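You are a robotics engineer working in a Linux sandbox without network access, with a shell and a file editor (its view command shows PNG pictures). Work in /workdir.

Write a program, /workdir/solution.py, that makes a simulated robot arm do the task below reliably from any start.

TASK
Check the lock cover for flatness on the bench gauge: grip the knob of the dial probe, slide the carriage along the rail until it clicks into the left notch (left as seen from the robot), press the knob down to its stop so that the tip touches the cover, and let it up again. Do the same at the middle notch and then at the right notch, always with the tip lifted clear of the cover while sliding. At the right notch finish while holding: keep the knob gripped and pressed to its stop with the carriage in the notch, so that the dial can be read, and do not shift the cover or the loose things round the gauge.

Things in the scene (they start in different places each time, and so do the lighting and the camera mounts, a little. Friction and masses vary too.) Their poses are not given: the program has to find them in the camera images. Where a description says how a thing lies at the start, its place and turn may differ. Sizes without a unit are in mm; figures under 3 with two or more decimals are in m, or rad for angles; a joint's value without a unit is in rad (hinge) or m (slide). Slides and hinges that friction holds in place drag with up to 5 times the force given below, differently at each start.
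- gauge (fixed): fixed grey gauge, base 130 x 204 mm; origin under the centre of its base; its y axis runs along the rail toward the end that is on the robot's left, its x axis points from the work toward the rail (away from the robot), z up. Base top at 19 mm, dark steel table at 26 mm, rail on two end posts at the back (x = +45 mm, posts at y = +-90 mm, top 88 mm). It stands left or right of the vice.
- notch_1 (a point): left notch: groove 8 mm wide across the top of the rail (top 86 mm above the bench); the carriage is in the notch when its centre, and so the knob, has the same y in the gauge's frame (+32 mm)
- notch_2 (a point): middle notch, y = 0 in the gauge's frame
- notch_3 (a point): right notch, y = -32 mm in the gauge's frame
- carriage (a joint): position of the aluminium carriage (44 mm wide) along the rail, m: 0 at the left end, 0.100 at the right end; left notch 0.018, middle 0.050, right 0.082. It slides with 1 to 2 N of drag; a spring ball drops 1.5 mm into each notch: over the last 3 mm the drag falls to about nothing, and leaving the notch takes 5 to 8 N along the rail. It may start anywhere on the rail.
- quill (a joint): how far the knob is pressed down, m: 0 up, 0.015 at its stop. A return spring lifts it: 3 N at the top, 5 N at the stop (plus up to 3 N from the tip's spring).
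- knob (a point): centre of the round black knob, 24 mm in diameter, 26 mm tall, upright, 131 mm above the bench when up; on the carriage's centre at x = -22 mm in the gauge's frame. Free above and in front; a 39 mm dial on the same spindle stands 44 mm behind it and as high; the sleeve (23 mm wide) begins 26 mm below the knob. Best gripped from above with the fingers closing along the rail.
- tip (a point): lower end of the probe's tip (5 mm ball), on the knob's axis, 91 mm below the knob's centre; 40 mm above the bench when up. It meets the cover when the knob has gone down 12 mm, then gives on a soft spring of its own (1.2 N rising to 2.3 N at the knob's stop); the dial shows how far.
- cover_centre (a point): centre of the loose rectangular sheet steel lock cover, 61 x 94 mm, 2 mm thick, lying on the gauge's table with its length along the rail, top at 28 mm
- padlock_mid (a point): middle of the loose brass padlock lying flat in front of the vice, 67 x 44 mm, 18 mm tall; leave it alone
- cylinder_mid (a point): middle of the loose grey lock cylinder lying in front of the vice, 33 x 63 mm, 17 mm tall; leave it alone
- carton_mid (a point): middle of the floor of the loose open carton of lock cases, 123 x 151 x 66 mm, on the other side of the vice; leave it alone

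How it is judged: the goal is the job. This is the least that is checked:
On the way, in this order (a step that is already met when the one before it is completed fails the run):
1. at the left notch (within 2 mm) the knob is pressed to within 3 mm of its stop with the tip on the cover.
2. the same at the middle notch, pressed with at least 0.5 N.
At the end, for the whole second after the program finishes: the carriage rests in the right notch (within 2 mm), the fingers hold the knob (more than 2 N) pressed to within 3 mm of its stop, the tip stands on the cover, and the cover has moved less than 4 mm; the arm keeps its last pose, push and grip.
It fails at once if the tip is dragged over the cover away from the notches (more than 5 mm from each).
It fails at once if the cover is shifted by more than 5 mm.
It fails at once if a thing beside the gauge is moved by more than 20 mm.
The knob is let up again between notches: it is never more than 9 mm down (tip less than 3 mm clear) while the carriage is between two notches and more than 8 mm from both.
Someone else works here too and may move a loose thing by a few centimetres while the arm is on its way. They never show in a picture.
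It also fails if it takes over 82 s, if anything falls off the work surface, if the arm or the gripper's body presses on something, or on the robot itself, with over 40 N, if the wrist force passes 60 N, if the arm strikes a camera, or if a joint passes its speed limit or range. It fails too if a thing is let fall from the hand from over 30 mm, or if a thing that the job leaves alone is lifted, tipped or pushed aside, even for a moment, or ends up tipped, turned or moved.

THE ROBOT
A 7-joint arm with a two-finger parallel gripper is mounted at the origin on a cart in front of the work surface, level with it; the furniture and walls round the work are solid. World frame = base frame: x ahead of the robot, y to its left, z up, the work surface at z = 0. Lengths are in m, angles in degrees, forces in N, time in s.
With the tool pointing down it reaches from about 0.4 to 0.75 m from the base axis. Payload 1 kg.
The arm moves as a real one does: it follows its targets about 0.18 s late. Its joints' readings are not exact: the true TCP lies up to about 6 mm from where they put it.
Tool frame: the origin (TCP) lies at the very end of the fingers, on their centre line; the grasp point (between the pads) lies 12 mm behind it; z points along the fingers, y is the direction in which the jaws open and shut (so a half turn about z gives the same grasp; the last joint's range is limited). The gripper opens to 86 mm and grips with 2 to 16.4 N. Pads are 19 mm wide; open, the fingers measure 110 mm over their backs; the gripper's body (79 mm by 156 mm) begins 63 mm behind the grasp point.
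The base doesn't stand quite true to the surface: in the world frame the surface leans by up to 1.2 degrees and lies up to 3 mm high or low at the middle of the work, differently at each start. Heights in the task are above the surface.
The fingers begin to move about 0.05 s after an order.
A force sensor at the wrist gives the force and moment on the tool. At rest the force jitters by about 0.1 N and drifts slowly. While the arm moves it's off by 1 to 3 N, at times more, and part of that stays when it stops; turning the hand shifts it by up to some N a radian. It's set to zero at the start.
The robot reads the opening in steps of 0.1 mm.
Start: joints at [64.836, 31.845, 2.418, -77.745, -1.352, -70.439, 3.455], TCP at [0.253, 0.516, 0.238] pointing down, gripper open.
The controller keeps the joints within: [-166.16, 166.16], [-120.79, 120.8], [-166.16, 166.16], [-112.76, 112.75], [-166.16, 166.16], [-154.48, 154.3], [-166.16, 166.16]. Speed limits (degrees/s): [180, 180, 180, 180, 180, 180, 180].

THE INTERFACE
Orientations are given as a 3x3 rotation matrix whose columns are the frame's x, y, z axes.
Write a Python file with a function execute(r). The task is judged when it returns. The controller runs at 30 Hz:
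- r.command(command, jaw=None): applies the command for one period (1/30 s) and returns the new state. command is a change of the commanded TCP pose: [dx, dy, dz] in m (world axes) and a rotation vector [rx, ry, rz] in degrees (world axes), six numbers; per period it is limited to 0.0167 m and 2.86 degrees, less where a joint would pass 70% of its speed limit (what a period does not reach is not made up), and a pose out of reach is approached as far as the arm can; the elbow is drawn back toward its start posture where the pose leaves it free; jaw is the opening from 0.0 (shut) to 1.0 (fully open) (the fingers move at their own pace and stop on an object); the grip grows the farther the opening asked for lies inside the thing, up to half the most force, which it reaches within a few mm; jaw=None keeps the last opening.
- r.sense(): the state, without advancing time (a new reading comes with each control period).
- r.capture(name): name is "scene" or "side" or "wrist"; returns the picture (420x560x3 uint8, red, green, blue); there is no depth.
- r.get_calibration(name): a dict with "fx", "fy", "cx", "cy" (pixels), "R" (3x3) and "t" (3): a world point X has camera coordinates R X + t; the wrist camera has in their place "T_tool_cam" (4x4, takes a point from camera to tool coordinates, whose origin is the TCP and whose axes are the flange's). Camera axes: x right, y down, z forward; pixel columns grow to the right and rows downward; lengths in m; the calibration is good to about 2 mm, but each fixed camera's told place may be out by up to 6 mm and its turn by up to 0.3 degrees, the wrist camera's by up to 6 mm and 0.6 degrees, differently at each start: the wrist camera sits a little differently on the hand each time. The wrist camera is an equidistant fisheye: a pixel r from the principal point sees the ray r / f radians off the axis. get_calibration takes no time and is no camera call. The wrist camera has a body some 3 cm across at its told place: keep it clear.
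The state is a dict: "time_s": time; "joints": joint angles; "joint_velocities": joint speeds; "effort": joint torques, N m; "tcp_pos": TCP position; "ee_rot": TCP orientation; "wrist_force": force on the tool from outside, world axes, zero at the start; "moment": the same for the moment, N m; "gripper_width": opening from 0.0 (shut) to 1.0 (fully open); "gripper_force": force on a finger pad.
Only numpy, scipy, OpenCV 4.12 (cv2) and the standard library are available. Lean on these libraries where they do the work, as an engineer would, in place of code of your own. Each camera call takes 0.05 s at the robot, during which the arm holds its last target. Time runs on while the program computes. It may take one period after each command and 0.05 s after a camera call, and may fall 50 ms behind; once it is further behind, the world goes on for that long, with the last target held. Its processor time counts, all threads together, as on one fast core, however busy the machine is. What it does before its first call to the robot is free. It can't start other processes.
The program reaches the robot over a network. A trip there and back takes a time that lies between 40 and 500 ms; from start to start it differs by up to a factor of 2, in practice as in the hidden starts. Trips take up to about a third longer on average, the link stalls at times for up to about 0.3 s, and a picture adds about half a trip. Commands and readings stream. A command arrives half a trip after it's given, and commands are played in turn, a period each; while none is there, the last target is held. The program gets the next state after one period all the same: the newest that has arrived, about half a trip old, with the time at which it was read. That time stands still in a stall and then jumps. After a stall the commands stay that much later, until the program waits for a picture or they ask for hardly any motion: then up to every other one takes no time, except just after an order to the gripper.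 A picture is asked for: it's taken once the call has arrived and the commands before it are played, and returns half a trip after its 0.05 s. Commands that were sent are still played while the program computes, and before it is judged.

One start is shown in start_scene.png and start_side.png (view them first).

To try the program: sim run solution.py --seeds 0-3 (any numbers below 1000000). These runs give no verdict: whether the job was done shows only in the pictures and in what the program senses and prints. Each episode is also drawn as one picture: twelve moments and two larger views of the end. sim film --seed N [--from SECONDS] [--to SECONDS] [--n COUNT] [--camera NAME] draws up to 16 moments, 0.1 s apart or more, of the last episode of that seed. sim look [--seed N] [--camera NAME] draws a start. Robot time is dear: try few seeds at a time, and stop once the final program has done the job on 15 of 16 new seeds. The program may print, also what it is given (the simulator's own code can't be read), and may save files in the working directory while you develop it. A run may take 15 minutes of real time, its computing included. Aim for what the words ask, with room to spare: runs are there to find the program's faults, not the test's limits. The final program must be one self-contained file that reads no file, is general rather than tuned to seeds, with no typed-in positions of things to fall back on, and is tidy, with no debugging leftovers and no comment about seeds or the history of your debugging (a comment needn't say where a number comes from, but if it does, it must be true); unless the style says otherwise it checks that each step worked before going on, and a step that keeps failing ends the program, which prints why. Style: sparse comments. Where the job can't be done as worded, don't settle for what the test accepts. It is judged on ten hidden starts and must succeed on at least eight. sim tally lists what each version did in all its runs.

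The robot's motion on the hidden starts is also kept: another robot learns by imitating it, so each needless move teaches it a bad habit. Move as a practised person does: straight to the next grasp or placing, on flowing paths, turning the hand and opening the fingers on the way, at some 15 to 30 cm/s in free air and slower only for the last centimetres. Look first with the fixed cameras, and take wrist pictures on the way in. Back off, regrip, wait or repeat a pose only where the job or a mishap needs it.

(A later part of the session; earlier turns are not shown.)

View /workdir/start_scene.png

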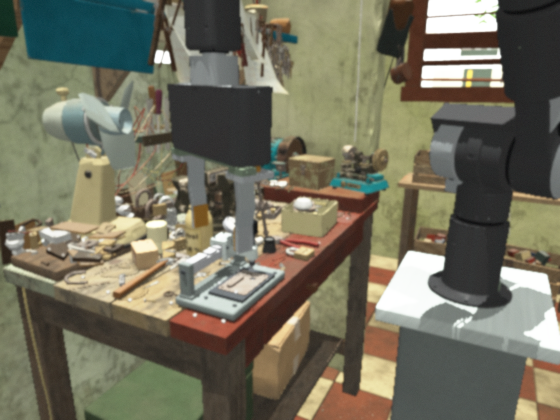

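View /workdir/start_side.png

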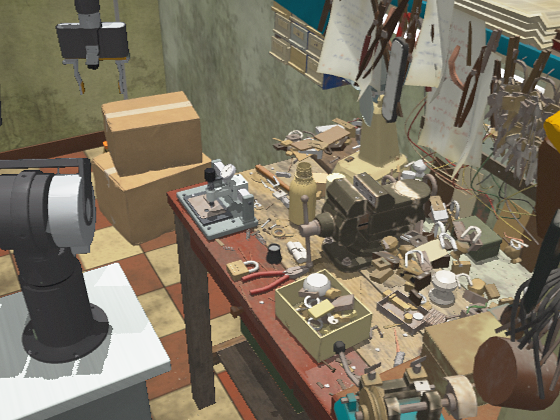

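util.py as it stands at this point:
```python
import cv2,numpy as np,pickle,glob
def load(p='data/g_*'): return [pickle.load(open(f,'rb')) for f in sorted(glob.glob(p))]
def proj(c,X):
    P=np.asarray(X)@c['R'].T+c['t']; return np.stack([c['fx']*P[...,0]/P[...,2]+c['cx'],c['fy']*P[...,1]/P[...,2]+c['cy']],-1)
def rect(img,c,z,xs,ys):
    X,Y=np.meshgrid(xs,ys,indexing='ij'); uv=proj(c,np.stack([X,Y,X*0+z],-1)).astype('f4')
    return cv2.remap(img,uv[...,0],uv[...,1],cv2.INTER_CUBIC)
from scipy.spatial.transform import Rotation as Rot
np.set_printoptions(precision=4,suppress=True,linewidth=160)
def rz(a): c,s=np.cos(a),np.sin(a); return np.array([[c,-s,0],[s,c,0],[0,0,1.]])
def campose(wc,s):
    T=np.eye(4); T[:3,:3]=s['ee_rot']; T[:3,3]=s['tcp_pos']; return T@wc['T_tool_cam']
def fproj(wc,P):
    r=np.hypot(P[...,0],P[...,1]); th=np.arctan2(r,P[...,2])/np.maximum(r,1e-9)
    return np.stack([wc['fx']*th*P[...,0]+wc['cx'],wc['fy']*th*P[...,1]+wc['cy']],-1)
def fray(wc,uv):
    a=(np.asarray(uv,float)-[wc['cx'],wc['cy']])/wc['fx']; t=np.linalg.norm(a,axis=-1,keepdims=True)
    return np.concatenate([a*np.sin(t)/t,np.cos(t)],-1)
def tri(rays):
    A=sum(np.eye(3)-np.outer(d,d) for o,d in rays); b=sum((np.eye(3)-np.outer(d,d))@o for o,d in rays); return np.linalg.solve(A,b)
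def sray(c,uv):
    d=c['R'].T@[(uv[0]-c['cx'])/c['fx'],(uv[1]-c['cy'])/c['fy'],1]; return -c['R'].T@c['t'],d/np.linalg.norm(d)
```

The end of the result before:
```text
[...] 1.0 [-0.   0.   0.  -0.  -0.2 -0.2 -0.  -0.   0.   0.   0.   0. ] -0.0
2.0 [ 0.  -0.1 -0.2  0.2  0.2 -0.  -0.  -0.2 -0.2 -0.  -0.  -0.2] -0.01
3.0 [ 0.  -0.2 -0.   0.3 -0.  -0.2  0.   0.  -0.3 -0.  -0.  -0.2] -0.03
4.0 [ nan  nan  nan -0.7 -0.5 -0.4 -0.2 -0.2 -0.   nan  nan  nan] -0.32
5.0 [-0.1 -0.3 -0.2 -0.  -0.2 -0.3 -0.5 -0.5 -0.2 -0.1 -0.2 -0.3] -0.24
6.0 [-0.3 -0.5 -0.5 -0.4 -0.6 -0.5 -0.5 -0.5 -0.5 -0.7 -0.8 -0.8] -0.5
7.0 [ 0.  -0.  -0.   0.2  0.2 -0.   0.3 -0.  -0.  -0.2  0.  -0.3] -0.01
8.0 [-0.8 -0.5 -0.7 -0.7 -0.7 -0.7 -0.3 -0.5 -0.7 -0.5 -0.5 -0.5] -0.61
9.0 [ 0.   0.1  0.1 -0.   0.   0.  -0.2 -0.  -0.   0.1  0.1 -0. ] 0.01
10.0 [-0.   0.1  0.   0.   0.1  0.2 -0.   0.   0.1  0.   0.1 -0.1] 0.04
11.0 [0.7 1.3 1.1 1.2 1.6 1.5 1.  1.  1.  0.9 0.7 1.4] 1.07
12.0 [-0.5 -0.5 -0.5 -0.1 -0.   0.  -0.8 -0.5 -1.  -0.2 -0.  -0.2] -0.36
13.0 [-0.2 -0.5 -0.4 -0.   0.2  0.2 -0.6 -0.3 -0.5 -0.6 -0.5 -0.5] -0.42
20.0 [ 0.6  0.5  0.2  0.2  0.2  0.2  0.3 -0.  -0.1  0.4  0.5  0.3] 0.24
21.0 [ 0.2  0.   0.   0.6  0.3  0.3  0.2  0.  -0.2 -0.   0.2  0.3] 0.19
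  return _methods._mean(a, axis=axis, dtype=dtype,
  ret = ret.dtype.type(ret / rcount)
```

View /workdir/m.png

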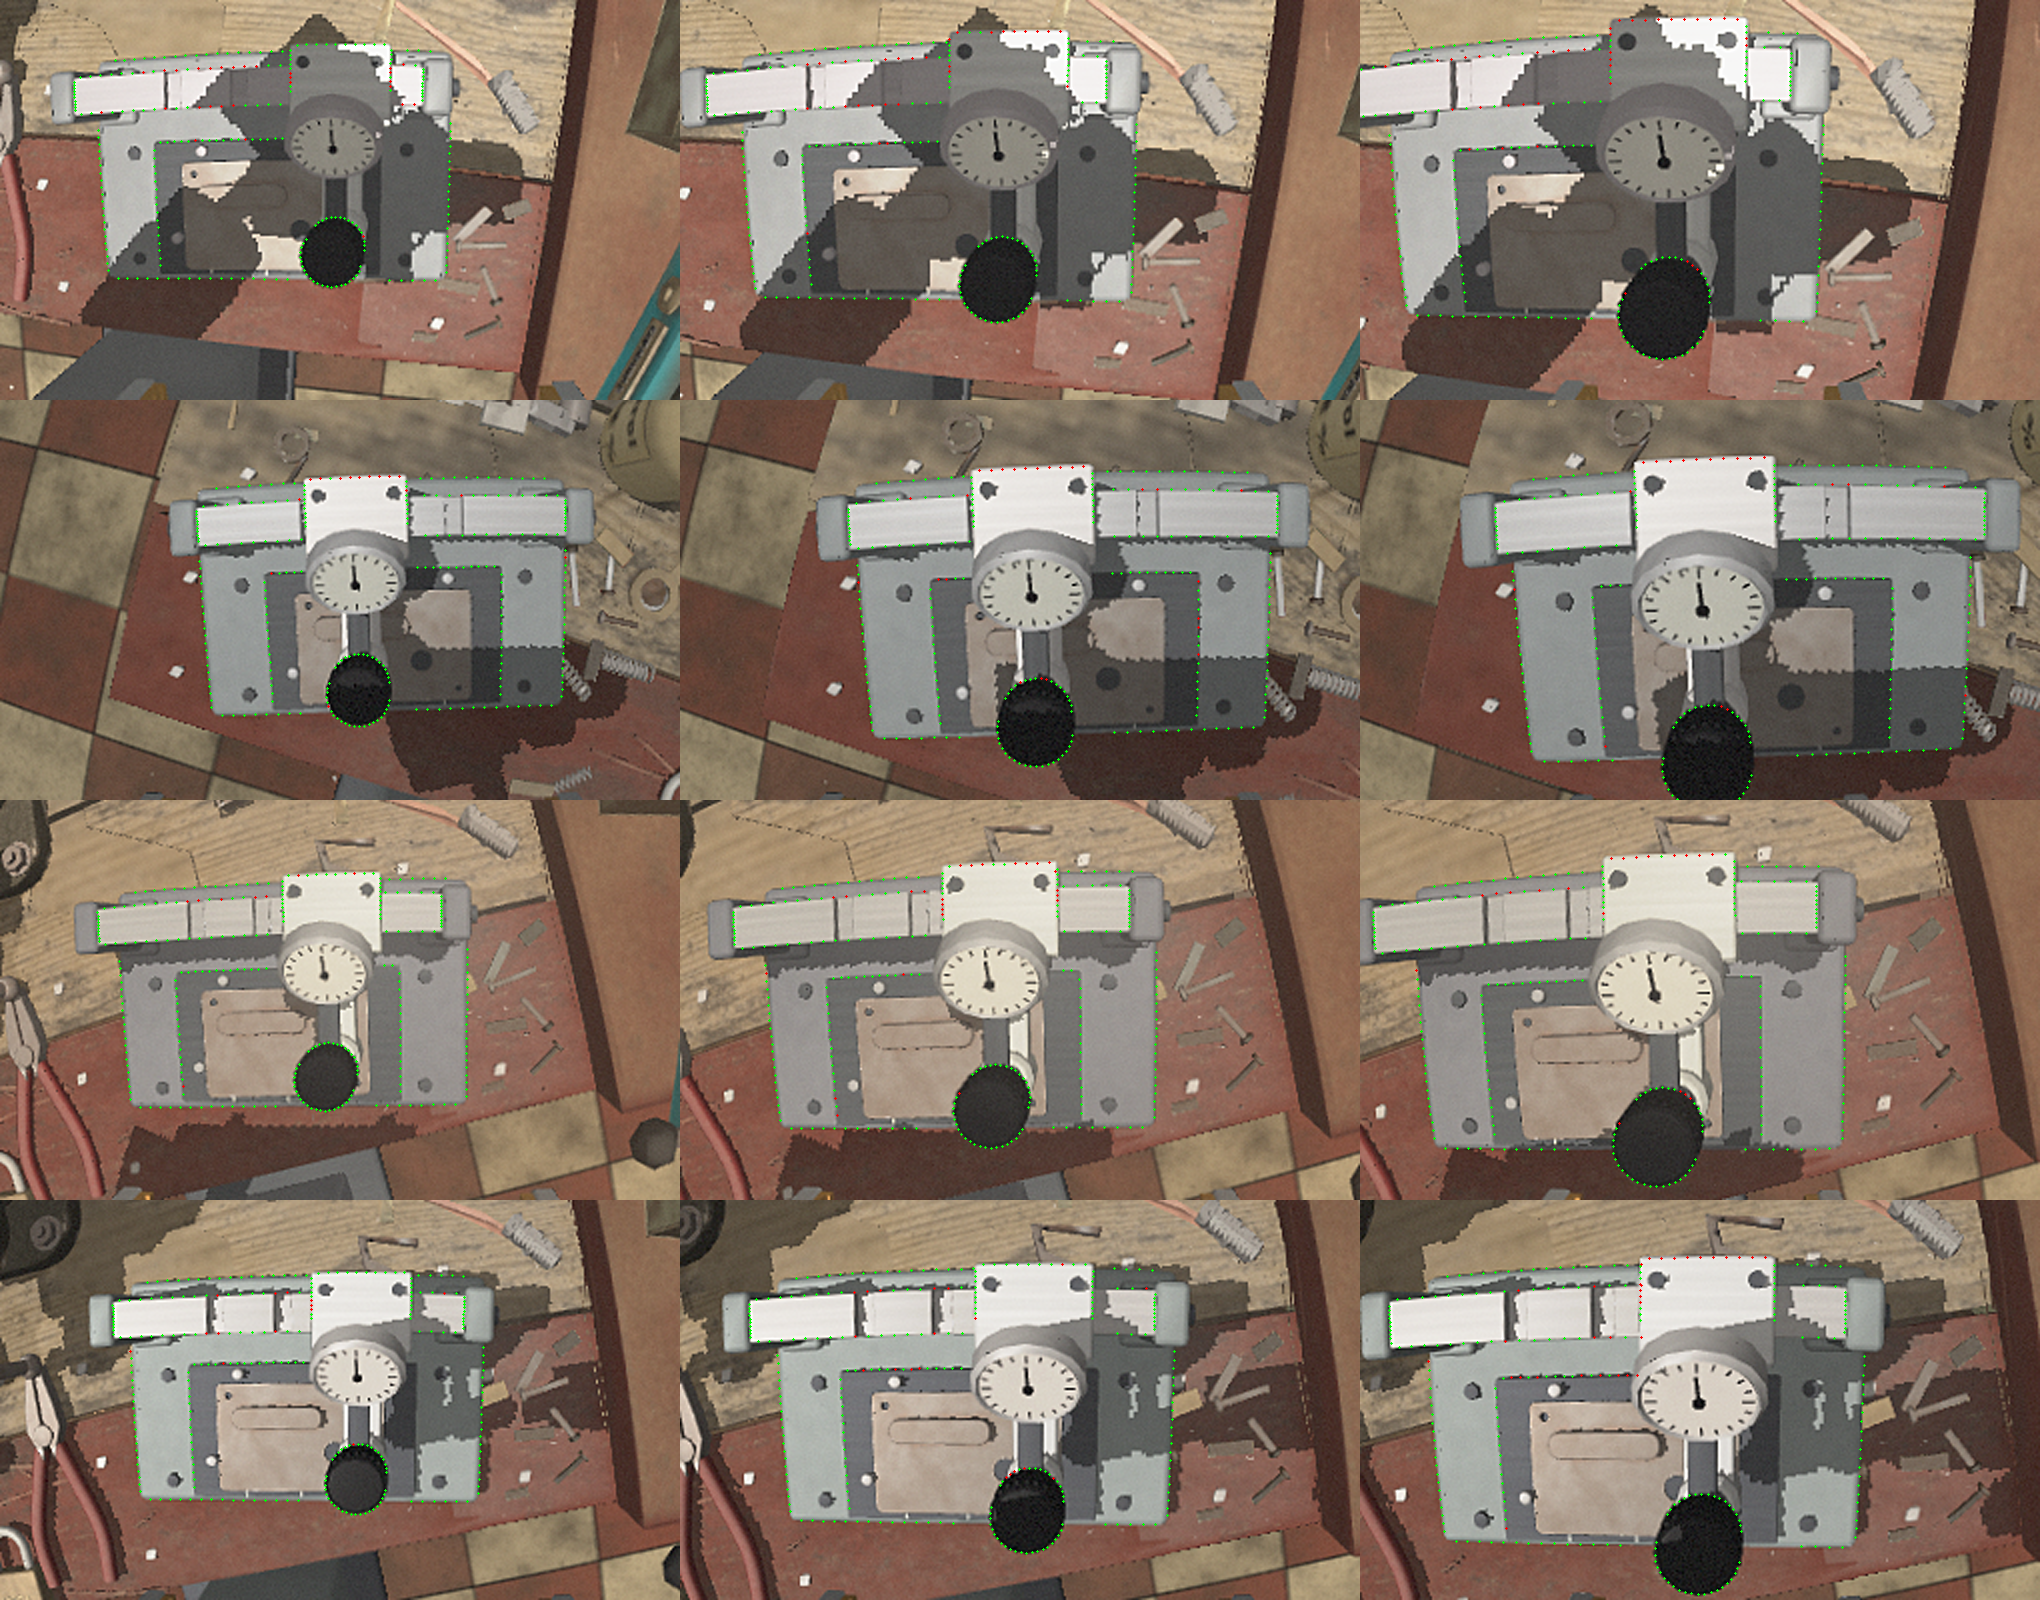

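```bash
cd /workdir; cp vis.py ex2.py; cat >> ex2.py <<'E'
import pickle,time
Rot=Rotation
def execute(r):
    s=r.sense(); log=[]; pics=[]; tag=['']
    v=View(r.capture('side'),r.get_calibration('side')); wc=r.get_calibration('wrist')
    G=search_gauge(v,(.55,0),(.2,.45),np.radians(np.arange(-45,46,3)),.004); k=apply(G,[*search_knob(v,G),KNOB_Z])
    Tc=calibrate_wrist(r.capture('wrist'),wc,.086)
    cur=[np.array([.2531,.5162,.2383]),Rot.from_matrix(s['ee_rot'])]
    def step(p,R,jaw=None):
        s=r.command(np.r_[p-cur[0],(R*cur[1].inv()).as_rotvec(degrees=True)],jaw); cur[:]=p,R; log.append((p,R.as_matrix(),s,tag[0]))
    def go(p,R,T,polar=False,jaw=None,lin=False):
        p0,R0=cur; n=int(T*30); w=(R*R0.inv()).as_rotvec()
        for i in range(1,n+1):
            u=i/n; u=u if lin else u**3*(10-15*u+6*u*u); q=p0+(p-p0)*u
            if polar:
                a=np.arctan2(p0[1],p0[0])*(1-u)+u*np.arctan2(p[1],p[0]); rr=np.hypot(*p0[:2])*(1-u)**2+(1-(1-u)**2)*np.hypot(*p[:2]); q[:2]=rr*np.cos(a),rr*np.sin(a)
            step(q,Rot.from_rotvec(w*u)*R0,jaw)
    def wait(n,jaw=None):
        for i in range(n): step(*cur,jaw)
    def pic(n=15):
        wait(n)
        im=r.capture('wrist'); s=r.sense(); pics.append((im,s,tag[0])); return View(im,wc,pose(s['ee_rot'],s['tcp_pos'])@Tc)
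    R=Rot.from_matrix(G[:3,:3]@np.diag([1,-1,-1]))
    go(np.r_[k[:2],.2],R,3.5,True,jaw=.6)
    G,sl=locate(pic(),G); print(G,sl)
    R=Rot.from_matrix(G[:3,:3]@np.diag([1,-1,-1]))
    P=lambda y,d=0: apply(G,[KNOB_X,y,KNOB_Z-.013-d])
    tag[0]='down';go(P(sl),R,1.2); pic()
    tag[0]='grip';wait(25,0.); pic(0)
    for y in (.032,0,-.032):
        tag[0]='slide';go(P(y),R,np.linalg.norm(P(y)-cur[0])/.025+.2,lin=True); pic()
        tag[0]='press';go(P(y,.018),R,1.2,lin=True); pic()
        if y>-.03: tag[0]='up';go(P(y),R,.8); wait(12)
    pickle.dump(dict(wc=wc,Tc=Tc,G=G,sl=sl,pics=pics,log=log),open('data/f_%d.pkl'%(time.time()*1000),'wb'))
E
cat > plot.py <<'E'
from util import *
def plot(t,series,h=220,w=1800,marks=()):
    out=[]
    for name,ys in series:
        im=np.full((h,w,3),255,'u1'); ys=np.array(ys).reshape(len(t),-1); lo,hi=ys.min(),ys.max()+1e-6
        X=((t-t[0])/(t[-1]-t[0])*(w-60)+50); Y=lambda y:(h-10-(y-lo)/(hi-lo)*(h-20))
        stp=[s for s in (.1,.2,.5,1,2,5,10,20,50,100) if (hi-lo)/s<11][0]
        for g in np.arange(np.ceil(lo/stp)*stp,hi,stp): cv2.line(im,(50,int(Y(g))),(w,int(Y(g))),(225,)*3); cv2.putText(im,'%.1f'%g,(0,int(Y(g))+4),0,.4,(0,0,0))
        for g in np.arange(np.ceil(t[0]),t[-1]): x=int(np.interp(g,t,X)); cv2.line(im,(x,0),(x,h),(225,)*3); cv2.putText(im,'%d'%g,(x,h-2),0,.4,(0,0,0))
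        for y,c in zip(ys.T,[(0,0,255),(0,160,0),(255,0,0),(0,0,0)]): cv2.polylines(im,[np.c_[X,Y(y)].astype('i4')],False,c,1,cv2.LINE_AA)
        cv2.putText(im,name,(60,14),0,.5,(0,0,0)); out.append(im)
    return np.vstack(out)
def show(d,t0=4.5):
    G=d['G']; L=[l for l in d['log'] if l[2]['time_s']>t0]; t=np.array([l[2]['time_s'] for l in L])
    c=(np.array([l[0] for l in L])-G[:3,3])@G[:3,:3]*1000; p=(np.array([l[2]['tcp_pos'] for l in L])-G[:3,3])@G[:3,:3]*1000
    F=np.array([l[2]['wrist_force'] for l in L])@G[:3,:3]
    return plot(t,[('y cmd, read',np.c_[c[:,1],p[:,1]]),('z',np.clip(np.c_[c[:,2],p[:,2]],0,125)),('err xyz',np.clip(p-c,-6,6)),('F',F),('width, grip',np.c_[np.clip([l[2]['gripper_width']*86-24 for l in L],-5,5),[l[2]['gripper_force'] for l in L]])],h=190)
E
sim run ex2.py --seeds 0-1
python3 -c "
from plot import *
D=load('data/f_*')
cv2.imwrite('m.png',np.vstack([show(d) for d in D]))
I=[p[0][:,60:500,::-1] for d in D for p in d['pics'][1:]]
cv2.imwrite('m2.png',np.vstack([np.hstack(I[i:i+4]) for i in range(0,len(I),4)]))"
```

View /workdir/m.png

View /workdir/m2.png

```text
seed 0: ran (23.77 s, 0.06 s of it while the program computed)
  peaks (forces smoothed over 0.04 s; joint_speed as a share of its limit): {'wrist_N': 16.7, 'joint_speed': 0.11}
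  printed:
    [[ 0.94537003 -0.32525234 -0.02205487  0.45719979]
     [ 0.32443708  0.94529945 -0.03390481  0.23959696]
     [ 0.03187607  0.02489717  0.99918169  0.00354694]
     [ 0.          0.          0.          1.        ]] 0.010875813938141438
seed 1: ran (25.14 s, 0.06 s of it while the program computed)
  peaks (forces smoothed over 0.04 s; joint_speed as a share of its limit): {'wrist_N': 17.87, 'joint_speed': 0.24}
  printed:
    [[ 0.96597665  0.25834875 -0.01204322  0.45332457]
     [-0.25834154  0.96605119  0.00217753 -0.23695587]
     [ 0.01219693  0.00100782  0.99992511 -0.00254065]
     [ 0.          0.          0.          1.        ]] -0.03334251869878785
seed 0 drawn, picture: /workdir/pics/film_18_0.png
seed 1 drawn, picture: /workdir/pics/film_18_1.png
2 run
```

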